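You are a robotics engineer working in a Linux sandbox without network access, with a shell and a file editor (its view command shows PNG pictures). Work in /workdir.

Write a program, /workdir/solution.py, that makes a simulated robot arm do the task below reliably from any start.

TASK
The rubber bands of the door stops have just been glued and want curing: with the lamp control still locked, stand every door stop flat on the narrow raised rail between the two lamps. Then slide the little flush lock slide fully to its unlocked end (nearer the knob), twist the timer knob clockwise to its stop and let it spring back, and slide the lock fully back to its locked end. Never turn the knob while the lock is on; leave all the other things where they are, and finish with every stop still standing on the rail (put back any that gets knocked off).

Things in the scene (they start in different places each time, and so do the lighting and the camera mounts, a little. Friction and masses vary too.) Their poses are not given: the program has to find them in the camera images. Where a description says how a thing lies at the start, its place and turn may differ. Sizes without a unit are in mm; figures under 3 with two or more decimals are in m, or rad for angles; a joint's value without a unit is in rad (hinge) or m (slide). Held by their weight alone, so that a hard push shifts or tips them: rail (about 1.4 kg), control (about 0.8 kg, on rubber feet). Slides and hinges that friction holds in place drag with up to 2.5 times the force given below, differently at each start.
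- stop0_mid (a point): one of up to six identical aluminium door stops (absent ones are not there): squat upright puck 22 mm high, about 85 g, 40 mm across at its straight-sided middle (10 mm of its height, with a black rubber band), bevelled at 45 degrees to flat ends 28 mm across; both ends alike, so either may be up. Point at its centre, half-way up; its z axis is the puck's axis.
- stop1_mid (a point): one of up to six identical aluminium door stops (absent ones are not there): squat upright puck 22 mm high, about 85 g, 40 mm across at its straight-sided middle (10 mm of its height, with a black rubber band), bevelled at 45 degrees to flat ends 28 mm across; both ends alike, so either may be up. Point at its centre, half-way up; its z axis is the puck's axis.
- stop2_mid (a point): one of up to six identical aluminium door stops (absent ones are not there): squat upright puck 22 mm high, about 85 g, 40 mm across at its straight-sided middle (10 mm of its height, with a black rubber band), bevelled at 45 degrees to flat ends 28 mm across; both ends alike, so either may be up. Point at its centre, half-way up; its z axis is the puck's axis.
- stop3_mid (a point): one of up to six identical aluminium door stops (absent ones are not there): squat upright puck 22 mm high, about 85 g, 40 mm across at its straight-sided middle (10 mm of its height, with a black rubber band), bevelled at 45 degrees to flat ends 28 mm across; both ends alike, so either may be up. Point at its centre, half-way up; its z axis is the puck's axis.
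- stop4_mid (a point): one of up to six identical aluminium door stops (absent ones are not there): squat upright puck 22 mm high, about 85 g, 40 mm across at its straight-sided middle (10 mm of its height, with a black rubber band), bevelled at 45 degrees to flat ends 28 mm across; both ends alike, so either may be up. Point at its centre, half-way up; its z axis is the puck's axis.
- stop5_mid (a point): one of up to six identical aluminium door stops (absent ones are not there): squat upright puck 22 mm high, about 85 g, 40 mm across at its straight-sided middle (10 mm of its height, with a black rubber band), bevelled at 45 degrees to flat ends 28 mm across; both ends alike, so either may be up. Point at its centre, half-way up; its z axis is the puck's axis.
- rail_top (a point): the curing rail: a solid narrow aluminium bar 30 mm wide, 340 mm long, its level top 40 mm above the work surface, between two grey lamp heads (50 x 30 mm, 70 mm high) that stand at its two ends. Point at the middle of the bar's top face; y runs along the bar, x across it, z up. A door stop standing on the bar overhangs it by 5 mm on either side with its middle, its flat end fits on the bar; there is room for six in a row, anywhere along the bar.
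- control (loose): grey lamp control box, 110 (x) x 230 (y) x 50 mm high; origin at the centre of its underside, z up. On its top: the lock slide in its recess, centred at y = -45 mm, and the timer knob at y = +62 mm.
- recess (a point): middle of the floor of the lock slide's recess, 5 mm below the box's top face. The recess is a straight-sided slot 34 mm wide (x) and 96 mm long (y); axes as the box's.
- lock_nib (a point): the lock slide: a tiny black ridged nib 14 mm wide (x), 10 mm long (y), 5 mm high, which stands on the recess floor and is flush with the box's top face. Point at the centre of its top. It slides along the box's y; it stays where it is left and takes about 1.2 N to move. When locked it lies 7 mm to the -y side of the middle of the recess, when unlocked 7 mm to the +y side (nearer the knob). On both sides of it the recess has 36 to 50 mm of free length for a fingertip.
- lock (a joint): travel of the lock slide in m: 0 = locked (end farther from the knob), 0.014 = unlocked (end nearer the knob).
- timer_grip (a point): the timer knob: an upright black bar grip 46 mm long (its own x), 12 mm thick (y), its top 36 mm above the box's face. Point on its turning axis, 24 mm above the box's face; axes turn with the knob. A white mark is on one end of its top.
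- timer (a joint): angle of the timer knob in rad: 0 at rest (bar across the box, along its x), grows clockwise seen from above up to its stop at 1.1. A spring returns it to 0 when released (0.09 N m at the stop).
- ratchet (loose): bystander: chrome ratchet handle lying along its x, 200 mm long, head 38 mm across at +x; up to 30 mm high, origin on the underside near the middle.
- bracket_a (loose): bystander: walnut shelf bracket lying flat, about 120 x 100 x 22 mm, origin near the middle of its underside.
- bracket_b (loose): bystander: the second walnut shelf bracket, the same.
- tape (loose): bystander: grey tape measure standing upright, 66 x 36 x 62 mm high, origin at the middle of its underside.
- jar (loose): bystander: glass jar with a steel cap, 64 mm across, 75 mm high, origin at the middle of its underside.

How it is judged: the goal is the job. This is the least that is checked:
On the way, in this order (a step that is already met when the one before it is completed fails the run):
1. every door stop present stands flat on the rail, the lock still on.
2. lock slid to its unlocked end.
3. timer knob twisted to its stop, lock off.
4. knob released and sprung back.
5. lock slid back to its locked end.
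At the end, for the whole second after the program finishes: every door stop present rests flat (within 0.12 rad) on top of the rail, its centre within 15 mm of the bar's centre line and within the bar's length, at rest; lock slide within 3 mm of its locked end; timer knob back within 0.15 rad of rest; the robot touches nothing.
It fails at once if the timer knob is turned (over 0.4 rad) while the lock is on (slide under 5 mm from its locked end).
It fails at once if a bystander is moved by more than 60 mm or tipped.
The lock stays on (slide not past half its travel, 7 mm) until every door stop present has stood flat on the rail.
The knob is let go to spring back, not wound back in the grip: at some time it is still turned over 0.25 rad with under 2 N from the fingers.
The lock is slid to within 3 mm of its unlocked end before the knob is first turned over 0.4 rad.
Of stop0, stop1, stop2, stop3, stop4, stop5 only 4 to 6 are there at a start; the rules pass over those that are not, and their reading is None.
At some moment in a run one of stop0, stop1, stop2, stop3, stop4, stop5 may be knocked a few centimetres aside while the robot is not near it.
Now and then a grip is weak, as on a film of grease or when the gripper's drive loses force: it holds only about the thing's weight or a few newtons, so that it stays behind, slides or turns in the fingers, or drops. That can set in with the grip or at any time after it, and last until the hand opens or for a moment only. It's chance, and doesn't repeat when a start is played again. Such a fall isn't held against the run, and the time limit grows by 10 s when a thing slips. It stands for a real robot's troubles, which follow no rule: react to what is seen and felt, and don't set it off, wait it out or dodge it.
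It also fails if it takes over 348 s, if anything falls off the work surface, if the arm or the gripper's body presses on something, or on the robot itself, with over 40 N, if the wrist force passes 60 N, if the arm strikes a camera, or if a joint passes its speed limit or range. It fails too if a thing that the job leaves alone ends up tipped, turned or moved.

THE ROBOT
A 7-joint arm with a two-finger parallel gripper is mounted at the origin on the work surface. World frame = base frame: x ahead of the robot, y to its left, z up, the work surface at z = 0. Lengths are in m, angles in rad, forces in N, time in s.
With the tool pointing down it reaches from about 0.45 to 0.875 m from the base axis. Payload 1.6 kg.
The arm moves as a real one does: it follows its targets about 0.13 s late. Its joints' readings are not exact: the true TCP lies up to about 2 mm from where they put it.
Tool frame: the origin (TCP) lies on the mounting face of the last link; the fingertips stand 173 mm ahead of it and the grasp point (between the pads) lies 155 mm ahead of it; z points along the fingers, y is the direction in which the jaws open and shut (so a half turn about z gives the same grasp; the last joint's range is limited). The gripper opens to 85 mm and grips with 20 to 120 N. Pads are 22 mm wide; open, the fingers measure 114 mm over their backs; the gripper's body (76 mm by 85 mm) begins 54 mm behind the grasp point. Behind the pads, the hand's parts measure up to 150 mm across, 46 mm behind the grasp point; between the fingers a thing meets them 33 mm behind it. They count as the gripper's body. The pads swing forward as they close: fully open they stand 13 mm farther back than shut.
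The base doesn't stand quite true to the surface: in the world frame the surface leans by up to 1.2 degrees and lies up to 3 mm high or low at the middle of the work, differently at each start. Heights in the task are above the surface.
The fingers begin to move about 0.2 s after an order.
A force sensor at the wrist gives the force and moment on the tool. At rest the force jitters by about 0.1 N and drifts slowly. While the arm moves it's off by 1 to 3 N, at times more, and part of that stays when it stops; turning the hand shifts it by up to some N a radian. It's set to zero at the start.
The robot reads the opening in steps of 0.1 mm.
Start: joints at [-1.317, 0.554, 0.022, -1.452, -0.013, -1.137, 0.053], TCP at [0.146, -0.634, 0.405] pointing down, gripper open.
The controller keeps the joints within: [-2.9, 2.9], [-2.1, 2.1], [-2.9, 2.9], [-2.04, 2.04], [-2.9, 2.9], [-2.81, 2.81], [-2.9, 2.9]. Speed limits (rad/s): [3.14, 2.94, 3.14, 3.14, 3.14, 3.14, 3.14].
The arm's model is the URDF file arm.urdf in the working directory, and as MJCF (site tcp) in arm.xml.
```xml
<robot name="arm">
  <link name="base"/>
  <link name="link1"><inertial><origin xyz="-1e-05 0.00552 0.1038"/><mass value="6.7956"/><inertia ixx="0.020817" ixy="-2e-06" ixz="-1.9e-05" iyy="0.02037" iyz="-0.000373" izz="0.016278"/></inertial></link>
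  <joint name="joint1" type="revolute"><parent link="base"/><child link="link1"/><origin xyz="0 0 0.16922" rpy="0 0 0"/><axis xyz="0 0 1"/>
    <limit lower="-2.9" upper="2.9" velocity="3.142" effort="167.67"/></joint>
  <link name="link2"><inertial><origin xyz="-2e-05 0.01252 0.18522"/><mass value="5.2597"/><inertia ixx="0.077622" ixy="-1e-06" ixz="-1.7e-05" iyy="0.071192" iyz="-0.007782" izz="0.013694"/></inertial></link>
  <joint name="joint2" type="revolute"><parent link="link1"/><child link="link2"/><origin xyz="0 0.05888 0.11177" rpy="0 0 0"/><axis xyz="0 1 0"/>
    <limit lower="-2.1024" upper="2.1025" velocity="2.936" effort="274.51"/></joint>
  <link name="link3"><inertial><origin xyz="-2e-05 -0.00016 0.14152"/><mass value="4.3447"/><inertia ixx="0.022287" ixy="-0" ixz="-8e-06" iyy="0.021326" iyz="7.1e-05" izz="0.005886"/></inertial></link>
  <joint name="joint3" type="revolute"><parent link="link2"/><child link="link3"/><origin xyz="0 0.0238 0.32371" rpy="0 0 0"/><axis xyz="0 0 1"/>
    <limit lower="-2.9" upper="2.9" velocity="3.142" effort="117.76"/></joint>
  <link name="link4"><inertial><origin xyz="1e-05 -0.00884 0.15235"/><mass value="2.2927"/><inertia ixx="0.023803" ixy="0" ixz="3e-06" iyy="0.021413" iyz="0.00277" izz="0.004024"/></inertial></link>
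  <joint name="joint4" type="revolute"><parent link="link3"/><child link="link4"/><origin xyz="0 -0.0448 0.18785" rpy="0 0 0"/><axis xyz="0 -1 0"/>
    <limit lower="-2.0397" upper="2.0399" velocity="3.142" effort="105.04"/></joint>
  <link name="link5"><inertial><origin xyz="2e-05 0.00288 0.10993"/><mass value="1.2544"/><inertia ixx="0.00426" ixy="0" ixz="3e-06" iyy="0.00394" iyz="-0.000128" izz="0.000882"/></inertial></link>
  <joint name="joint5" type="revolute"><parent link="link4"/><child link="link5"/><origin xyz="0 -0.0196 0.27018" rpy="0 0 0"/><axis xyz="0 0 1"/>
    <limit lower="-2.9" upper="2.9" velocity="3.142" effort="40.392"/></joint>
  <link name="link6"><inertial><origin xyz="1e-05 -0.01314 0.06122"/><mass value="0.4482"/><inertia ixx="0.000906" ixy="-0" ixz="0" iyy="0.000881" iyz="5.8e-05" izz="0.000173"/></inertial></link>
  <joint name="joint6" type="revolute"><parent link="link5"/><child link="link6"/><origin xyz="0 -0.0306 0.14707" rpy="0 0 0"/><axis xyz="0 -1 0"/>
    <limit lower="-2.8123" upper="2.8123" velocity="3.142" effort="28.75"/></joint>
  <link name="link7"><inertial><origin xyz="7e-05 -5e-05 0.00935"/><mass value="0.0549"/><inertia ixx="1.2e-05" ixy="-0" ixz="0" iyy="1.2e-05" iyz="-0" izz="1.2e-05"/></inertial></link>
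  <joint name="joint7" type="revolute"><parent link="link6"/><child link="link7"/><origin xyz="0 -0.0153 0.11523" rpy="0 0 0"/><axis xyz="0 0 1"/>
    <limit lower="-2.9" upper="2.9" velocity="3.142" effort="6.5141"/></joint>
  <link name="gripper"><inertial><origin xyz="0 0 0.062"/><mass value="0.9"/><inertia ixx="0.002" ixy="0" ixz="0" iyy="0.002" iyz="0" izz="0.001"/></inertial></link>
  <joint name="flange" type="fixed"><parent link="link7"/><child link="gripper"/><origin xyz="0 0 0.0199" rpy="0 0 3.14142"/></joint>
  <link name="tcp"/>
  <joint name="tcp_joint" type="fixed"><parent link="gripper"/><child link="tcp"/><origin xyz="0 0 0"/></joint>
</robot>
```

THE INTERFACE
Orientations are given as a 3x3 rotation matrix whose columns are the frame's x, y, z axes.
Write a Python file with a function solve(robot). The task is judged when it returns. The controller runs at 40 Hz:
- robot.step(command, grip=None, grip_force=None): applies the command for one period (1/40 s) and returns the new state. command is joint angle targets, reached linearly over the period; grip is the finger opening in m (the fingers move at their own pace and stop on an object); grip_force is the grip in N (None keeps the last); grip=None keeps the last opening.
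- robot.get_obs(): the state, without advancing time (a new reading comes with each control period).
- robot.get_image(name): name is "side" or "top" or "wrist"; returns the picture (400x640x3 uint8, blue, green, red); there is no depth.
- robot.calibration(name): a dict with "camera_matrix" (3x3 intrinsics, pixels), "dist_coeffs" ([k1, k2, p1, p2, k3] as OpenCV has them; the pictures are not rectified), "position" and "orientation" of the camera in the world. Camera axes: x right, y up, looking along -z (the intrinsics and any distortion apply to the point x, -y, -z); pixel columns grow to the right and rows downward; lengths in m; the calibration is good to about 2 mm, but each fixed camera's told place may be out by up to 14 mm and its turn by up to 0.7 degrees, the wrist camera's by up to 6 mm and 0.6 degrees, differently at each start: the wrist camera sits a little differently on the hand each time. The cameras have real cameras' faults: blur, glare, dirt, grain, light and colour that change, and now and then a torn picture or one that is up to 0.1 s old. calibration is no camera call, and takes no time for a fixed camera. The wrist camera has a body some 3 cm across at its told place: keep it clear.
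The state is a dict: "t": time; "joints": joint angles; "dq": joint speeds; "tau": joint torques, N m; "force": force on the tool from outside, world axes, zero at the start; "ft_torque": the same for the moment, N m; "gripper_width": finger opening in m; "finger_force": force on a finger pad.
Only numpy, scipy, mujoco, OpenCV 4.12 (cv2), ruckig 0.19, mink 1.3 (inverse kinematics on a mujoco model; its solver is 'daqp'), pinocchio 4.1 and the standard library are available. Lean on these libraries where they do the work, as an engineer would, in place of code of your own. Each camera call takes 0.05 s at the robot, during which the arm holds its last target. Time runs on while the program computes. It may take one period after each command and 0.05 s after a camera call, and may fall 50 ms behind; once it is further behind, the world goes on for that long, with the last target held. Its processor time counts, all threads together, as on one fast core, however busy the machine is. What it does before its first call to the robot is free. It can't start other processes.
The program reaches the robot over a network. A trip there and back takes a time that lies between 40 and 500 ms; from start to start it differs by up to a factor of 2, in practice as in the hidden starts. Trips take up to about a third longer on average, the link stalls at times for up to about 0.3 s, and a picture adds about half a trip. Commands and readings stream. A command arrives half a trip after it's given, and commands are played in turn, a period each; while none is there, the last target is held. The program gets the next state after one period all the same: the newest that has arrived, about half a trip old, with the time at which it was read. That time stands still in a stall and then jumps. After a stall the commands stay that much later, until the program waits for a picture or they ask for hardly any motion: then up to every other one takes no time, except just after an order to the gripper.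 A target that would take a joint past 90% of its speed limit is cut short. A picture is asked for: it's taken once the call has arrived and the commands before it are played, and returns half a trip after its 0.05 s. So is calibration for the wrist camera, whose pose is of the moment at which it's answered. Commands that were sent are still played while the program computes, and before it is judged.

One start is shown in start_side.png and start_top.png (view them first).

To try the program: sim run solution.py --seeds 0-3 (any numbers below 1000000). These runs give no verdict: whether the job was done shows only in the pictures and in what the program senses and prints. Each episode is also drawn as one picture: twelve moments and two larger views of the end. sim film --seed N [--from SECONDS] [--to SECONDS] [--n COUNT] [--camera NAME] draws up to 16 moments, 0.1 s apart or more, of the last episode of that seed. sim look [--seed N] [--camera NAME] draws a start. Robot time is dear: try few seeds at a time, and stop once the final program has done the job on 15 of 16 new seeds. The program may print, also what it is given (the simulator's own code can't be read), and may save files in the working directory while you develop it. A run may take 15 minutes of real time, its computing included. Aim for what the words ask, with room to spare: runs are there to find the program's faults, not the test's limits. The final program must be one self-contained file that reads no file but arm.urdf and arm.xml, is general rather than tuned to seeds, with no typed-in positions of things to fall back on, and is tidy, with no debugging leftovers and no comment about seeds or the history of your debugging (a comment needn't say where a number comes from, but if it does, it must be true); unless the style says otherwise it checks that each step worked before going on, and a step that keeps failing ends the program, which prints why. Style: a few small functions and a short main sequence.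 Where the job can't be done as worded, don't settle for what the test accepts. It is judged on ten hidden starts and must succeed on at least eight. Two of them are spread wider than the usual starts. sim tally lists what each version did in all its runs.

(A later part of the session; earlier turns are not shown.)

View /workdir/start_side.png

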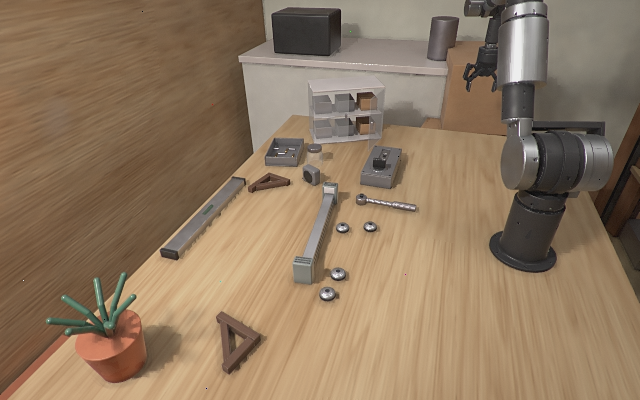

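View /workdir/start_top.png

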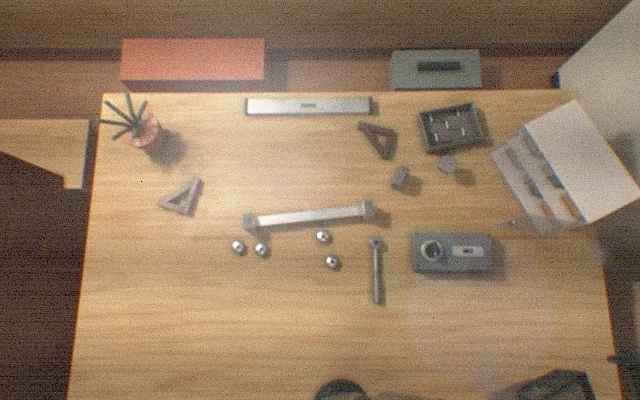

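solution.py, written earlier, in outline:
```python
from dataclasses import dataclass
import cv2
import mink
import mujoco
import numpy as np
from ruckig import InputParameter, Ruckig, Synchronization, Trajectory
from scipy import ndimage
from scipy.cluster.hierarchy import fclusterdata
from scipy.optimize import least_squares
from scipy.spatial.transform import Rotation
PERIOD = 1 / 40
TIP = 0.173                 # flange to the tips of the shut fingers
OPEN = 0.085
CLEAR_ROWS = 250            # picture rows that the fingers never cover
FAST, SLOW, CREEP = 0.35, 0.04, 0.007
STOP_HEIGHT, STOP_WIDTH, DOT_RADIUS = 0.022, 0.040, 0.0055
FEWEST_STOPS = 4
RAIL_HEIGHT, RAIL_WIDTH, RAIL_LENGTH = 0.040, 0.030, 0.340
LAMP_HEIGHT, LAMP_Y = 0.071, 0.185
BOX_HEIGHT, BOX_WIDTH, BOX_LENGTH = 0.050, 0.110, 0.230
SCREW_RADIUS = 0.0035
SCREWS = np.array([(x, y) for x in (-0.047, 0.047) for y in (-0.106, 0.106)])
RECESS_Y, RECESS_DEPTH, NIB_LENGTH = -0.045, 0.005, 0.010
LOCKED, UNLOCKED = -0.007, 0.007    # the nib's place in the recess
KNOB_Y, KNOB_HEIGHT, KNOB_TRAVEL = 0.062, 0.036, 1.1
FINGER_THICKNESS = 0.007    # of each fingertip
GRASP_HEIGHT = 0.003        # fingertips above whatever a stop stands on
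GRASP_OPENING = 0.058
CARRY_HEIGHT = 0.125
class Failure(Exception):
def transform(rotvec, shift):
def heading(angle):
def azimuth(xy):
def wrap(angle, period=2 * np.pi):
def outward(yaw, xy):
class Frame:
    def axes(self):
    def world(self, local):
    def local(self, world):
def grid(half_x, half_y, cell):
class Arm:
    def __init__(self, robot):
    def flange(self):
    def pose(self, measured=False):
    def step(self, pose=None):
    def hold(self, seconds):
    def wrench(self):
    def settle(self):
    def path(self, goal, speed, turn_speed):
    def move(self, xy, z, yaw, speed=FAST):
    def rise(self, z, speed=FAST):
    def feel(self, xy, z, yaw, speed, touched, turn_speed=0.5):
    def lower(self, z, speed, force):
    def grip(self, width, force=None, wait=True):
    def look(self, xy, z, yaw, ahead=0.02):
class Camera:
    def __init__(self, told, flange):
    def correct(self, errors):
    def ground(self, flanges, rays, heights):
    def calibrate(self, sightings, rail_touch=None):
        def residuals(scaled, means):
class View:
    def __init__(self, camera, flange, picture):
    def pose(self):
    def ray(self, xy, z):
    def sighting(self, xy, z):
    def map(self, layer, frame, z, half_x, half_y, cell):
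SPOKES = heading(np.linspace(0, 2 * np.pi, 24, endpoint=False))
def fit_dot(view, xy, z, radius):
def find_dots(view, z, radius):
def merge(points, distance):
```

```bash
cd /workdir; python -c "
exec(open('dev/lib.py').read())
import solution
L,c=load(34478); sheet(L,[29,31,32,33,39,40,41,43,44])
solution.CLEAR_ROWS=400
for i in [13,16,17,19,22,29,32,33]:
  print(i,L['views'][i][0],find_dots(view(L,c,i),.022,DOT_RADIUS))
for i0,i1,g,r,sp in L['feels'][:3]+L['feels'][-7:]:
  print('feel',g,r,sp)
  T=L['trace'][max(i0,i1-40):i1+16]
  for t in T[::3]: print('   %.2f'%t[0],(tip(c,t[1])-g)*1e3,(tip(c,t[2])-g)*1e3,t[3][:3].round(1),t[3][5].round(3),round(t[4]*1e3,1),round(t[5],1))
"; sim film --seed 0 --from 48 --to 68 --camera top
```

View /workdir/data/m.png

```text
13 39.1083 []
16 56.725 []
17 58.8083 [array([0.501 , 0.4388])]
19 72.875 []
22 88.7 []
29 124.125 [array([0.3566, 0.1035])]
32 131.2167 [array([0.6535, 0.1352])]
33 133.3917 [array([0.6552, 0.0989])]
feel [ 0.6517  0.1771  0.027  -0.1146] [ 0.6517  0.177   0.0418 -0.1148] 0.007
   35.54 [ 0.044  -0.0096 17.9762 -0.0051] [ 0.0778 -0.0667 19.6874  0.1092] [-5.2 -2.7  0.2] 0.036 0.0 0.0
   35.62 [ 0.0434 -0.0097 17.4512 -0.0051] [ 0.0727 -0.0625 19.1448  0.113 ] [-5.3 -2.4  0.2] 0.034 0.0 0.0
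   35.69 [ 0.0429 -0.0097 16.9262 -0.0051] [ 0.036   0.0073 18.5909 -0.128 ] [-4.9 -2.2  0. ] 0.032 0.0 0.0
   35.77 [ 0.0423 -0.0098 16.4012 -0.0051] [ 0.0302 -0.006  18.0537 -0.1263] [-5.1 -2.4 -0.1] 0.049 0.0 0.0
   35.84 [ 0.0418 -0.0099 15.8762 -0.0051] [ 0.0341 -0.0156 17.526  -0.1558] [-5.5 -2.   0.1] 0.043 0.0 0.0
   35.91 [ 0.0413 -0.01   15.3512 -0.0051] [ 0.037  -0.0212 17.0595 -0.1488] [-5.5 -2.5  0.3] 0.04 0.0 0.0
   35.99 [ 0.0407 -0.0101 14.8262 -0.0051] [ 0.0337 -0.0269 16.4694 -0.1657] [-5.3 -2.5  0.5] 0.049 0.0 0.0
   36.07 [ 0.0402 -0.0102 14.3012 -0.0051] [ 0.032  -0.0374 15.9349 -0.1708] [-5.  -2.   0.8] 0.049 0.0 0.0
   36.14 [ 0.0396 -0.0103 13.7762 -0.0051] [ 0.0339 -0.0308 15.413  -0.1749] [-5.5 -2.1  0.5] 0.044 0.0 0.0
   36.22 [ 0.0391 -0.0103 13.2512 -0.0051] [ 0.0296 -0.0429 14.8839 -0.1746] [-5.2 -2.4  0.4] 0.027 0.0 0.0
   36.28 [ 0.0386 -0.0104 12.7263 -0.0051] [ 0.0387 -0.058  14.4243 -0.1917] [-5.1 -2.2  0.2] 0.034 0.0 0.0
   36.37 [ 0.038  -0.0105 12.2013 -0.0051] [ 0.0416 -0.0674 13.8412 -0.2097] [-5.3 -2.4  0.2] 0.028 0.0 0.0
   36.43 [ 0.0375 -0.0106 11.6763 -0.0051] [ 0.0416 -0.0742 13.3729 -0.208 ] [-5.4 -2.1  0.1] 0.042 0.0 0.0
   36.52 [ 0.0498 -0.0788 13.0234 -0.2203] [ 0.0545 -0.0704 12.9979 -0.1991] [-7.3 -2.2  9.5] 0.052 0.0 4.7
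   36.58 [ 0.0504 -0.0787 13.5859 -0.2203] [ 0.0496 -0.0774 12.9945 -0.2163] [-7.4 -2.   9.6] 0.044 0.0 4.7
   36.67 [ 0.0544 -0.0781 17.5025 -0.2203] [ 0.051  -0.0677 12.9796 -0.1903] [-8.2 -2.1 11.7] 0.059 0.0 5.8
   36.74 [ 0.064  -0.0766 26.8775 -0.2203] [ 0.054  -0.0722 12.984  -0.208 ] [-8.2 -2.1 11.8] 0.051 0.0 5.9
   36.82 [ 0.079  -0.0742 41.4706 -0.2203] [-0.0002 -0.0827 13.167  -0.2183] [-5.  -2.2 -0.3] 0.036 0.0 0.0
   36.88 [ 0.0967 -0.0714 58.6583 -0.2203] [-1.2067 -0.4207 15.0102 -0.1936] [-5.5 -1.8 -0.6] 0.044 0.0 0.0
feel [0.3446 0.3202 0.003  1.9269] None 0.04
   44.04 [ 0.      0.     20.8284  0.    ] [ 0.2086  0.6339 26.734   0.036 ] [-1.5 -9.7  0.4] 0.09 58.0 0.0
   44.12 [ 0.      0.     17.8284  0.    ] [ 0.1392  0.3684 25.7117  0.1342] [-1.3 -9.3  0.3] 0.101 58.0 0.0
   44.19 [ 0.      0.     14.8284  0.    ] [ 0.087   0.3827 24.2139  0.09  ] [-0.6 -9.  -0. ] 0.091 58.0 0.0
   44.27 [ 0.      0.     11.8284  0.    ] [-0.0272  0.1092 22.3304  0.1204] [-1.2 -9.5 -0.4] 0.087 58.0 0.0
   44.34 [0.     0.     8.8284 0.    ] [ 0.0249  0.2259 20.0872  0.2355] [-2.4 -9.3 -0.6] 0.091 58.0 0.0
   44.42 [0.     0.     5.8284 0.    ] [-0.0049  0.2473 17.2241  0.2811] [-1.9 -8.8 -0.2] 0.089 58.0 0.0
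   44.48 [0.     0.     2.8284 0.    ] [-0.1268  0.1853 14.4265  0.4415] [-1.  -8.7 -0.4] 0.087 58.0 0.0
   44.57 [ 0.     -0.      0.3907 -0.    ] [-0.2875  0.1951 10.948   0.7801] [-1.5 -9.1 -0.1] 0.088 58.0 0.0
   44.64 [ 0. -0.  0. -0.] [-0.4314  0.3173  7.9272  1.1677] [ -0.9 -10.4   0. ] 0.091 58.0 0.0
   44.72 [ 0. -0. -0. -0.] [-0.5609  0.5046  4.9716  1.6364] [-0.8 -9.6 -0.5] 0.074 58.0 0.0
   44.79 [ 0. -0. -0. -0.] [-0.6575  0.5497  2.1514  1.6578] [-1.2 -9.6 -0.7] 0.088 58.0 0.0
   44.87 [ 0. -0.  0. -0.] [-0.6501  0.2218  0.2616  1.3028] [-1.5 -9.5 -0.5] 0.095 58.0 0.0
   44.94 [ 0. -0.  0. -0.] [-0.4848  0.0666 -0.2477  1.0239] [-1.  -9.4 -0.5] 0.093 58.0 0.0
   45.02 [ 0. -0. -0. -0.] [-0.2562  0.0447 -0.2151  0.6878] [-0.9 -9.5  0.1] 0.093 58.0 0.0
   45.10 [ 0. -0. -0. -0.] [-0.1402 -0.0248 -0.2131  0.3968] [-1.2 -9.5 -0.2] 0.096 58.0 0.0
   45.19 [ 0. -0. -0. -0.] [-0.0748 -0.0772 -0.2109  0.2155] [-1.1 -9.7 -0.2] 0.096 58.0 0.0
   45.27 [ 0. -0. -0. -0.] [-0.0394 -0.1167 -0.2111  0.0975] [-1.2 -9.5 -0.1] 0.085 58.0 0.0
   45.34 [ 0. -0. -0. -0.] [-0.0222 -0.1303 -0.2069  0.0441] [-1.1 -9.5 -0.3] 0.087 57.5 0.0
   45.41 [ 0. -0. -0. -0.] [-0.0211 -0.1488 -0.2147  0.0055] [-1.1 -9.5 -0.3] 0.1 48.5 0.0
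feel [0.6676 0.3152 0.039  1.4562] [0.6676 0.3153 0.0421 1.4563] 0.0105
   52.47 [-0.     -0.     10.5054 -0.    ] [ 0.0597  0.0197 13.2467  0.048 ] [-3.5 -9.3 -0.7] 0.084 37.7 50.2
   52.53 [-0.     -0.      9.7179 -0.    ] [ 0.0436  0.0027 12.4455  0.0406] [-3.5 -9.2 -0.8] 0.096 37.7 50.2
   52.62 [-0.     -0.      8.9304 -0.    ] [ 0.0444 -0.0139 11.4335  0.1233] [-3.2 -9.  -0.9] 0.094 37.7 50.2
   52.70 [-0.     -0.      8.1429 -0.    ] [ 0.0393 -0.0189 10.6265  0.1198] [-3.2 -8.8 -1.1] 0.088 37.7 50.2
   52.77 [-0.     -0.      7.3554 -0.    ] [ 0.0393 -0.0267  9.914   0.1153] [-3.1 -8.5 -1.4] 0.087 37.7 50.2
   52.85 [-0.     -0.      6.5679 -0.    ] [ 0.0405 -0.0356  9.0269  0.1016] [-2.7 -8.7 -0.9] 0.088 37.7 50.2
   52.92 [-0.     -0.      5.7804 -0.    ] [ 0.0389 -0.0389  8.3213  0.1026] [-3.2 -9.2 -0.7] 0.089 37.7 50.2
   52.99 [-0.     -0.      4.9929 -0.    ] [-0.0044  0.0191  7.5157 -0.1006] [-3.3 -8.7 -0.6] 0.079 37.7 50.2
   53.08 [-0.     -0.      4.2054 -0.    ] [-0.0112  0.0236  6.6356 -0.1295] [-3.6 -8.6 -0.6] 0.092 37.7 50.2
   53.15 [-0.     -0.      3.4179 -0.    ] [-0.0056  0.0091  5.8451 -0.15  ] [-3.5 -8.4 -0.4] 0.09 37.7 50.2
   53.23 [-0.     -0.      2.6304 -0.    ] [ 0.002  -0.0129  5.0544 -0.1752] [-2.9 -8.9 -0.6] 0.092 37.7 50.2
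   53.30 [-0.     -0.      1.8429 -0.    ] [ 0.0087 -0.0079  4.2703 -0.17  ] [-3.2 -8.7 -0.6] 0.081 37.7 50.2
   53.38 [-0.     -0.      1.0554 -0.    ] [-0.0425  0.0841  3.4804 -0.0191] [-3.5 -8.2 -1. ] 0.092 37.7 50.2
   53.45 [-0.0257  0.1728  3.0865  0.1141] [-0.0267  0.1806  3.0366  0.1461] [-4.9 -9.4 10. ] 0.098 37.7 51.0
   53.54 [-0.0257  0.1728  3.0865  0.1141] [0.1038 0.2593 3.0319 0.1639] [-5.3 -9.9 10.4] 0.092 37.7 51.1
   53.62 [-0.0257  0.1728  3.0865  0.1141] [0.215  0.3052 3.0008 0.1658] [-5.9 -9.8 13.4] 0.097 37.7 51.3
   53.70 [-0.0257  0.1728  3.0865  0.1141] [0.2079 0.3019 3.0113 0.1589] [-5.5 -9.7 11.4] 0.086 37.7 51.2
   53.77 [-0.0257  0.1728  3.649   0.1141] [0.2098 0.3299 2.9676 0.1524] [-1.7 -7.9  1.1] 0.085 38.3 33.5
   53.85 [-0.0257  0.1728  7.5656  0.1141] [-0.0586  0.277   2.7142  0.2188] [-3.6 -8.9 -0.3] 0.11 48.5 0.0
feel [ 0.5577 -0.322   0.038   0.4249] [ 0.5576 -0.3221  0.0452  0.4247] 0.007
   150.38 [-0.     -0.     12.1821 -0.    ] [ 0.4141 -0.0626 14.7665  0.3362] [-6.  -4.9 -0.4] 0.049 0.0 0.0
   150.45 [-0.     -0.     11.6571 -0.    ] [ 0.2864  0.01   13.8888  0.2882] [-6.1 -4.7 -0.5] 0.066 0.0 0.0
   150.53 [-0.     -0.     11.1321 -0.    ] [ 0.1937  0.1155 13.0572  0.0552] [-5.8 -4.4  0.1] 0.06 0.0 0.0
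   150.60 [-0.     -0.     10.6071 -0.    ] [ 0.1311  0.1334 12.3536  0.0504] [-5.7 -4.6 -0.1] 0.056 0.0 0.0
   150.66 [-0.     -0.     10.0821 -0.    ] [ 0.1217  0.1399 11.8878  0.0678] [-5.5 -4.8  0.2] 0.082 0.0 0.0
   150.75 [-0.     -0.      9.5571 -0.    ] [ 0.1049  0.1328 11.2047  0.0638] [-6.  -4.7 -0.1] 0.063 0.0 0.0
   150.82 [-0.     -0.      9.0321 -0.    ] [ 0.0963  0.1217 10.6686  0.0427] [-6.  -4.2  0.1] 0.052 0.0 0.0
   150.90 [-0.     -0.      8.5071 -0.    ] [ 0.0935  0.1141 10.1343  0.0664] [-5.7 -4.2  0. ] 0.063 0.0 0.0
   150.97 [-0.     -0.      7.9821 -0.    ] [0.1002 0.1179 9.66   0.0726] [-5.8 -4.1 -0. ] 0.06 0.0 0.0
   151.05 [-0.     -0.      7.4571 -0.    ] [0.0803 0.1101 9.0674 0.0655] [-5.9 -4.6  0.2] 0.064 0.0 0.0
   151.12 [-0.     -0.      6.9321 -0.    ] [ 0.0402  0.051   8.5466 -0.007 ] [-6.  -4.6 -0.2] 0.072 0.0 0.0
   151.20 [-0.     -0.      6.4071 -0.    ] [-0.0469 -0.0838  8.0428 -0.1829] [-5.8 -4.5 -0.3] 0.075 0.0 0.0
   151.27 [-0.     -0.      5.8821 -0.    ] [-0.0703 -0.1169  7.5793 -0.2277] [-5.6 -4.2 -0.2] 0.054 0.0 0.0
   151.34 [-0.056  -0.1314  7.2397 -0.2108] [-0.0605 -0.1339  7.2005 -0.2098] [-6.6 -3.7  8. ] 0.068 0.0 4.1
   151.42 [-0.0376 -0.0882  7.7332 -0.1415] [-0.0507 -0.1352  7.1967 -0.1423] [-6.9 -3.4  8.5] 0.065 0.0 4.3
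   151.50 [-0.0016 -0.0037  8.6972 -0.006 ] [-0.0449 -0.1446  7.1622 -0.107 ] [-7.5 -2.9 11.9] 0.052 0.0 6.0
   151.57 [ 0.     -0.      8.7397  0.    ] [-0.0518 -0.1433  7.1593 -0.0977] [-7.4 -2.7 11.8] 0.067 0.0 6.0
   151.65 [ 0.     -0.      8.7397  0.    ] [-0.0588 -0.1231  7.254  -0.1176] [-6.3 -3.9  3.4] 0.06 0.0 1.8
   151.72 [ 0.     -0.      8.7397  0.    ] [-0.0829 -0.1089  7.309  -0.1255] [-5.4 -4.6  0.4] 0.068 0.0 0.2
feel [ 0.5491 -0.303   0.0467  0.4249] None 0.007
   154.20 [ 1.621  -3.5826 -0.      0.    ] [ 2.3731 -5.2368  0.0379 -0.0071] [-4.9 -6.6 -0.4] 0.062 -0.0 1.2
   154.28 [ 1.3834 -3.0576 -0.      0.    ] [ 2.1462 -4.724   0.0469 -0.0133] [-4.5 -6.5 -1.4] 0.061 -0.0 1.2
   154.35 [ 1.1459 -2.5326 -0.      0.    ] [ 1.904  -4.2042  0.044  -0.0153] [-4.7 -6.7 -1.2] 0.063 -0.0 1.2
   154.42 [ 0.9083 -2.0076 -0.      0.    ] [ 1.6958 -3.7328  0.0453  0.0066] [-4.5 -6.8 -0.7] 0.06 -0.0 1.2
   154.50 [ 0.6708 -1.4826 -0.      0.    ] [ 1.4309 -3.1554  0.043   0.0129] [-4.8 -6.2 -0.7] 0.054 -0.0 1.2
   154.57 [ 0.4333 -0.9576 -0.      0.    ] [ 1.1962 -2.6335  0.0458  0.0361] [-4.7 -6.3 -0.9] 0.066 -0.0 1.2
   154.65 [ 0.1957 -0.4326 -0.      0.    ] [ 0.9553 -2.1038  0.0416  0.0461] [-4.8 -6.2 -0.8] 0.045 -0.0 1.2
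   154.72 [ 0.0027 -0.0059 -0.      0.    ] [ 0.7245 -1.5842  0.0421  0.0545] [-4.4 -6.4 -0.7] 0.051 -0.0 1.2
   154.80 [0. 0. 0. 0.] [ 0.487  -1.0683  0.0432  0.06  ] [-4.8 -6.6 -0.6] 0.059 -0.0 1.2
   154.88 [ 0.  0. -0.  0.] [ 0.2492 -0.5436  0.0466  0.083 ] [-4.5 -6.2 -0.7] 0.071 -0.0 1.2
   154.89 [ 0.  0. -0.  0.] [ 0.1975 -0.4219  0.0416  0.028 ] [-4.6 -6.1 -0.7] 0.073 -0.0 1.2
   155.03 [ 0.  0. -0.  0.] [ 0.0012  0.019   0.0462 -0.0816] [-4.8 -6.4 -0.8] 0.067 -0.0 1.2
   155.10 [ 0.  0. -0.  0.] [ 0.0041  0.0267  0.0372 -0.1209] [-5.  -6.4 -0.6] 0.067 -0.0 1.2
   155.18 [ 0.  0. -0.  0.] [-0.0056  0.0183  0.0383 -0.1514] [-5.1 -6.3 -0.6] 0.068 -0.0 1.2
   155.24 [ 0.2512 -0.5553 -0.     -0.    ] [ 0.0038  0.0232  0.0409 -0.1549] [-5.1 -6.4 -0.6] 0.069 -0.0 1.2
   155.32 [ 1.1875 -2.6246 -0.     -0.    ] [ 0.0038  0.015   0.0451 -0.1517] [-5.  -6.4 -0.6] 0.084 -0.0 1.2
   155.40 [ 1.6446 -3.6348  0.     -0.    ] [ 0.0053  0.0216  0.0396 -0.1494] [-5.1 -6.4 -0.6] 0.063 -0.0 1.2
   155.47 [ 1.6489 -3.6443  0.0208 -0.    ] [ 0.103  -0.0134  0.107   0.1615] [-6.1 -5.4 -0.9] 0.059 -0.0 0.4
   155.55 [ 1.6489 -3.6443  1.3333  0.    ] [ 1.1954 -0.5195  0.4942  1.8887] [-5.6 -4.1 -0.1] 0.072 0.0 0.0
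feel [ 0.5033 -0.2016  0.068   0.4247] None 0.04
   159.58 [-0.     -0.     20.8284 -0.    ] [-0.0694 -0.0456 23.787  -0.2381] [-5.8 -4.5 -0. ] 0.065 39.9 0.0
   159.66 [-0.     -0.     17.8284 -0.    ] [ 0.0298  0.0103 23.9064 -0.0208] [-6.  -4.6  0.2] 0.07 39.9 0.0
   159.74 [-0.     -0.     14.8284 -0.    ] [ 0.7845  0.393  23.778   0.9911] [-5.6 -4.6  0.7] 0.076 39.9 0.0
   159.82 [-0.     -0.     11.8284 -0.    ] [ 1.3064  0.663  22.2661  1.5496] [-6.  -4.3  0.7] 0.061 39.9 0.0
   159.88 [-0.     -0.      8.8284 -0.    ] [ 1.0227  0.5286 19.9742  1.2294] [-5.7 -4.1 -0.4] 0.07 39.9 0.0
   159.95 [-0.     -0.      5.8284 -0.    ] [ 0.4814  0.3148 16.4189  0.657 ] [-6.3 -4.1 -0.8] 0.064 39.9 0.0
   160.03 [-0.     -0.      2.8284 -0.    ] [ 0.1517  0.2417 12.5335  0.395 ] [-5.8 -4.5 -0.5] 0.066 39.9 0.0
   160.12 [-0.     -0.      0.3907 -0.    ] [0.0569 0.2135 8.9924 0.3166] [-6.8 -4.3  0.2] 0.061 39.9 0.0
   160.19 [-0. -0.  0. -0.] [0.0429 0.1635 5.9897 0.2421] [-6.1 -4.2  0.3] 0.061 39.9 0.0
   160.27 [-0. -0. -0. -0.] [0.0171 0.1231 3.0803 0.1489] [-5.5 -4.7  0.5] 0.059 39.9 0.0
   160.34 [-0. -0. -0. -0.] [-0.1876  0.1247  0.7465  0.0148] [-5.9 -4.7  0.1] 0.056 39.9 0.0
   160.42 [-0. -0. -0. -0.] [-0.2716  0.1605 -0.217   0.0841] [-5.8 -4.7 -0. ] 0.065 39.9 0.0
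   160.49 [-0. -0. -0. -0.] [-0.1285  0.1303 -0.2602  0.15  ] [-5.6 -4.4  0.1] 0.062 39.9 0.0
   160.57 [-0. -0. -0. -0.] [-0.0859  0.1056 -0.256   0.1217] [-5.6 -4.5  0.1] 0.055 39.9 0.0
   160.66 [-0. -0. -0. -0.] [-0.0827  0.0815 -0.2542  0.088 ] [-5.6 -4.4  0. ] 0.063 39.9 0.0
   160.74 [-0. -0. -0. -0.] [-0.0853  0.0701 -0.2528  0.0646] [-5.6 -4.5  0. ] 0.056 39.9 0.0
   160.82 [-0. -0. -0. -0.] [-0.0861  0.0603 -0.2506  0.0474] [-5.6 -4.5  0.1] 0.06 39.9 0.0
   160.89 [-0. -0. -0. -0.] [-0.0909  0.0474 -0.2462  0.0407] [-5.7 -4.4  0.1] 0.066 39.4 0.0
   160.96 [-0. -0. -0. -0.] [-0.0946  0.0414 -0.2449  0.0294] [-5.7 -4.5  0. ] 0.062 30.5 0.0
feel [ 0.5033 -0.2016  0.068  -0.5553] None 0.04
   162.42 [  0.     0.     0.   320.25] [ -0.2265   0.4481  -0.1247 484.8378] [-7.   2.   2.4] 0.114 11.2 34.1
   162.49 [  0.     0.     0.   267.75] [ -0.2277   0.4738  -0.1261 432.3969] [-6.6  1.6  2.5] 0.106 11.2 34.1
   162.56 [  0.     0.     0.   215.25] [ -0.2278   0.5038  -0.1301 385.8032] [-5.9  2.5  2.3] 0.113 11.2 34.2
   162.64 [  0.     0.     0.   162.75] [ -0.2305   0.5379  -0.1356 327.5345] [-5.2  3.3  3.3] 0.113 11.2 34.2
   162.72 [  0.     0.     0.   110.25] [ -0.2237   0.5598  -0.1388 275.0946] [-6.   3.   2.6] 0.113 11.2 34.2
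   162.79 [ 0.      0.      0.     58.5833] [ -0.2102   0.5901  -0.1362 222.6632] [-5.5  2.9  3.1] 0.115 11.2 34.2
   162.87 [ 0.      0.      0.     18.2708] [ -0.2001   0.6193  -0.1361 170.2342] [-5.8  3.6  2.9] 0.113 11.2 34.3
   162.94 [0.     0.     0.     1.8308] [ -0.1934   0.6436  -0.1348 117.949 ] [-4.9  4.7  3.5] 0.106 11.2 34.3
   163.01 [ 0.  0. -0.  0.] [-0.1793  0.6591 -0.1312 74.024 ] [-5.5  5.5  3.2] 0.128 11.2 34.3
   163.09 [ 0.  0. -0.  0.] [-0.1726  0.6865 -0.1361 32.3987] [-4.7  5.9  3.1] 0.107 11.2 34.3
   163.17 [ 0.  0. -0.  0.] [-0.1705  0.6952 -0.1398 12.9797] [-5.4  5.9  3.4] 0.107 11.2 34.3
   163.24 [ 0.  0. -0.  0.] [-0.1631  0.706  -0.1426  5.2671] [-4.8  5.5  3.6] 0.119 11.2 34.3
   163.31 [ 0.  0. -0.  0.] [-0.1626  0.7044 -0.1387  2.7245] [-4.9  5.6  3.9] 0.113 11.2 34.3
   163.38 [ 0.  0. -0.  0.] [-0.162   0.7019 -0.1321  1.6802] [-4.6  5.5  4. ] 0.112 11.2 34.3
   163.47 [ 0.  0. -0.  0.] [-0.164   0.7033 -0.1344  1.3034] [-4.6  5.5  4.1] 0.098 11.2 34.3
   163.53 [ 0.      0.     -0.     -0.1042] [-0.1667  0.7045 -0.1402  1.2206] [-4.6  5.4  4. ] 0.11 11.2 34.3
   163.62 [ 0.      0.      0.     -5.4331] [-0.1591  0.7042 -0.1329  1.1763] [-4.6  5.4  4.1] 0.119 11.2 34.3
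   163.69 [  0.       0.       0.     -14.4273] [-0.1613  0.7058 -0.1366  1.141 ] [-4.5  5.5  4. ] 0.115 11.2 34.3
   163.77 [  0.       0.       0.     -23.4273] [-0.1675  0.7097 -0.1403 -0.2363] [-4.7  6.   4. ] 0.12 11.2 34.3
feel [ 0.5033 -0.2016  0.068  -0.8753] [ 0.5031 -0.2009  0.0679 -0.6753] 0.04
   163.87 [  0.       0.       0.     284.5727] [ -0.1643   0.711   -0.1392 312.3072] [-4.2  6.   4.4] 0.125 11.2 34.3
   163.94 [  0.       0.       0.     275.5727] [ -0.1637   0.7126  -0.1422 304.3424] [-4.7  5.6  4.1] 0.113 11.2 34.3
   164.02 [  0.       0.       0.     266.5727] [ -0.1567   0.66    -0.134  295.6555] [-4.2  4.7  2.9] 0.108 11.2 34.2
   164.09 [  0.       0.       0.     257.5727] [ -0.1535   0.6705  -0.1329 286.7479] [-4.9  4.5  3. ] 0.104 11.2 34.2
   164.17 [  0.       0.       0.     248.5727] [ -0.1491   0.6687  -0.1325 277.5459] [-4.2  4.4  2.9] 0.114 11.2 34.2
   164.24 [  0.       0.       0.     239.5727] [ -0.1433   0.6768  -0.1299 268.401 ] [-4.2  4.7  2.8] 0.123 11.2 34.2
   164.31 [  0.       0.       0.     230.5727] [ -0.1408   0.6836  -0.1292 260.3915] [-4.   4.9  2.9] 0.123 11.2 34.2
   164.39 [  0.       0.       0.     221.5727] [ -0.1337   0.6809  -0.1289 250.405 ] [-3.7  5.1  2.8] 0.111 11.2 34.2
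   164.47 [  0.       0.       0.     212.5727] [ -0.1411   0.6881  -0.1361 241.4043] [-3.3  5.   3. ] 0.121 11.2 34.2
   164.53 [  0.       0.       0.     203.5727] [ -0.1363   0.6882  -0.1309 233.4029] [-3.7  4.7  2.6] 0.114 11.2 34.2
   164.61 [  0.       0.       0.     194.5727] [ -0.1404   0.6915  -0.1358 224.4084] [-3.4  5.4  3.2] 0.12 11.2 34.2
   164.69 [  0.       0.       0.     185.5727] [ -0.1364   0.6936  -0.1313 214.4115] [-3.6  5.2  2.6] 0.117 11.2 34.2
   164.77 [  0.       0.       0.     176.5727] [ -0.1352   0.6958  -0.131  205.4325] [-3.6  5.6  2.7] 0.116 11.2 34.2
   164.83 [ -0.1268   0.6924  -0.1273 199.9719] [ -0.1212   0.6815  -0.1297 198.1666] [-3.8  4.2  2.3] 0.284 11.2 34.3
   164.92 [ -0.1268   0.6924  -0.1273 199.9719] [ -0.1106   0.6528  -0.1254 188.6344] [-3.5  3.8  2.3] 0.468 11.2 34.7
   164.98 [ -0.1268   0.6924  -0.1273 199.9719] [  0.108    0.4786  -0.1115 182.5402] [-2.6  1.   1.4] 0.456 11.2 34.6
   165.07 [ -0.1268   0.6924  -0.1273 199.9719] [  0.1108   0.4225  -0.0782 191.9798] [-1.8  1.5 -1.8] 0.251 11.2 33.6
   165.14 [ -0.1268   0.6924  -0.1273 199.9719] [  0.0604   0.3739  -0.0412 196.3441] [-1.7  1.1 -4.2] 0.15 11.2 33.2
   165.24 [ -0.1268   0.6924  -0.1273 199.9719] [ -0.1056   0.2271  -0.0156 198.2566] [-2.4  1.1 -4.2] 0.108 11.2 33.2
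feel [ 0.5368 -0.278   0.038   0.4174] [ 0.5368 -0.278   0.0454  0.4176] 0.007
   171.73 [-0.     -0.     12.3571 -0.    ] [ 0.2796 -0.2986 14.9345 -0.2129] [-5.9 -3.7 -0.2] 0.072 0.0 0.0
   171.81 [-0.     -0.     11.8321 -0.    ] [ 0.1517 -0.199  14.0721 -0.4188] [-5.4 -4.3  0.1] 0.062 0.0 0.0
   171.88 [-0.     -0.     11.3071 -0.    ] [ 0.0474 -0.156  13.3456 -0.4331] [-5.7 -4.1 -0.1] 0.074 0.0 0.0
   171.96 [-0.     -0.     10.7821 -0.    ] [-0.0294 -0.1393 12.5557 -0.4224] [-5.6 -4.8  0.5] 0.067 0.0 0.0
   172.03 [-0.     -0.     10.2571 -0.    ] [-0.0566 -0.1367 11.954  -0.41  ] [-5.8 -4.4  0.4] 0.054 0.0 0.0
   172.11 [-0.     -0.      9.7321 -0.    ] [-0.0521 -0.143  11.4073 -0.3984] [-6.  -4.5  0.4] 0.062 0.0 0.0
   172.18 [-0.     -0.      9.2071 -0.    ] [-0.0635 -0.1557 10.8695 -0.4016] [-6.1 -4.2  0.1] 0.061 0.0 0.0
   172.25 [-0.     -0.      8.6821 -0.    ] [-0.0729 -0.1564 10.3901 -0.4004] [-5.9 -4.5 -0.2] 0.086 0.0 0.0
   172.33 [-0.     -0.      8.1571 -0.    ] [-0.0568 -0.1149  9.7987 -0.2925] [-5.7 -4.7 -0.1] 0.053 0.0 0.0
   172.40 [-0.     -0.      7.6321 -0.    ] [ 0.0059 -0.0042  9.3252 -0.0902] [-5.7 -4.5  0.2] 0.063 0.0 0.0
   172.48 [-0.     -0.      7.1071 -0.    ] [0.0295 0.0574 8.7364 0.0526] [-5.5 -4.  -0. ] 0.067 0.0 0.0
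   172.56 [-0.     -0.      6.5821 -0.    ] [0.0435 0.0719 8.2119 0.1008] [-5.5 -4.1  0.1] 0.069 0.0 0.0
   172.63 [-0.     -0.      6.0571 -0.    ] [0.0367 0.0673 7.6854 0.1133] [-5.8 -4.1  0. ] 0.067 0.0 0.0
   172.71 [0.0356 0.0508 7.3594 0.1229] [0.04   0.0391 7.3171 0.1199] [-7.1 -3.   9.6] 0.068 0.0 4.8
   172.78 [0.0239 0.0341 7.8529 0.0825] [0.0454 0.0348 7.3056 0.1235] [-7.3 -2.9 10.6] 0.063 0.0 5.3
   172.84 [0.001  0.0014 8.8169 0.0035] [0.0573 0.0278 7.2809 0.1207] [-7.9 -2.6 13.7] 0.068 0.0 6.8
   172.93 [ 0.     -0.      8.8594  0.    ] [0.0592 0.0307 7.2813 0.1185] [-8.  -2.5 13.3] 0.06 0.0 6.7
   173.01 [ 0.     -0.      8.8594  0.    ] [0.0471 0.0465 7.3806 0.1149] [-6.5 -3.5  3.4] 0.069 0.0 1.7
   173.08 [ 0.     -0.      8.8594  0.    ] [0.009  0.0702 7.4311 0.1158] [-5.7 -4.2  0. ] 0.073 0.0 0.0
feel [ 0.5451 -0.2969  0.0469  0.4174] None 0.007
   175.51 [-1.7688  3.9882  0.     -0.    ] [-2.5069  6.0427 -0.0928 -0.0676] [-8.2 -2.7  1.2] 0.06 -0.0 1.2
   175.58 [-1.5359  3.4632  0.     -0.    ] [-2.2658  5.507  -0.0965 -0.0913] [-8.3 -2.5  1.1] 0.081 -0.0 1.2
   175.66 [-1.3031  2.9382  0.     -0.    ] [-2.0264  4.9773 -0.0878 -0.1083] [-8.6 -2.5  1.4] 0.077 -0.0 1.2
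   175.73 [-1.0702  2.4132  0.     -0.    ] [-1.7947  4.4601 -0.0976 -0.1259] [-8.3 -2.7  1.3] 0.073 -0.0 1.2
   175.80 [-0.8374  1.8882  0.     -0.    ] [-1.5798  3.945  -0.0809  0.029 ] [-8.1 -2.3  0.8] 0.068 -0.0 1.2
   175.88 [-0.6046  1.3632  0.     -0.    ] [-1.3008  3.2774 -0.0754  0.1017] [-7.7 -2.5  0.8] 0.086 -0.0 1.2
   175.96 [-0.3717  0.8382  0.     -0.    ] [-1.0483  2.6968 -0.0702  0.0548] [-8.  -2.5  0.7] 0.083 -0.0 1.2
   176.03 [-0.1389  0.3132  0.     -0.    ] [-0.8157  2.1918 -0.0716  0.0689] [-7.8 -2.2  0.7] 0.081 -0.0 1.2
   176.11 [-0. -0.  0. -0.] [-0.5894  1.6626 -0.0666  0.0326] [-7.4 -2.   0.4] 0.067 -0.0 1.2
   176.18 [-0. -0.  0. -0.] [-0.3978  1.2173 -0.0614  0.0308] [-7.5 -1.6  0.7] 0.073 -0.0 1.7
   176.26 [-0. -0. -0. -0.] [-0.362   1.0032 -0.0966  0.3303] [-7.9  0.2  1.7] 0.083 -0.0 2.3
   176.33 [-0. -0.  0. -0.] [-0.1709  0.657  -0.1037  0.3157] [-8.  -0.3  1.8] 0.091 -0.0 2.3
   176.41 [-0. -0.  0. -0.] [-0.0748  0.4663 -0.0965  0.2258] [-7.8 -0.5  1.5] 0.074 -0.0 2.2
   176.48 [-0. -0.  0. -0.] [-0.044   0.3723 -0.0738  0.1723] [-7.6 -0.5  0.8] 0.091 -0.0 2.1
   176.56 [-0.2463  0.5554 -0.      0.    ] [-0.0291  0.3145 -0.0629  0.1114] [-7.5 -0.7  0.7] 0.083 -0.0 2.0
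   176.63 [-1.1659  2.6289 -0.      0.    ] [-0.016   0.2701 -0.0619  0.057 ] [-7.3 -0.6  0.4] 0.083 -0.0 2.0
   176.70 [-1.6172  3.6466 -0.      0.    ] [-0.0142  0.254  -0.0555  0.033 ] [-7.1 -0.6  0.3] 0.069 -0.0 1.9
   176.78 [-1.6217  3.6565  0.0208  0.    ] [-0.0324  0.2648 -0.1351 -0.2898] [-7.1 -0.7  2.4] 0.079 -0.0 1.8
   176.86 [-1.6217  3.6565  1.3333  0.    ] [-0.3569  0.3682 -0.3719 -1.3037] [-6.  -4.6  0. ] 0.072 -0.0 0.0
picture: /workdir/pics/part_0_0.png
```

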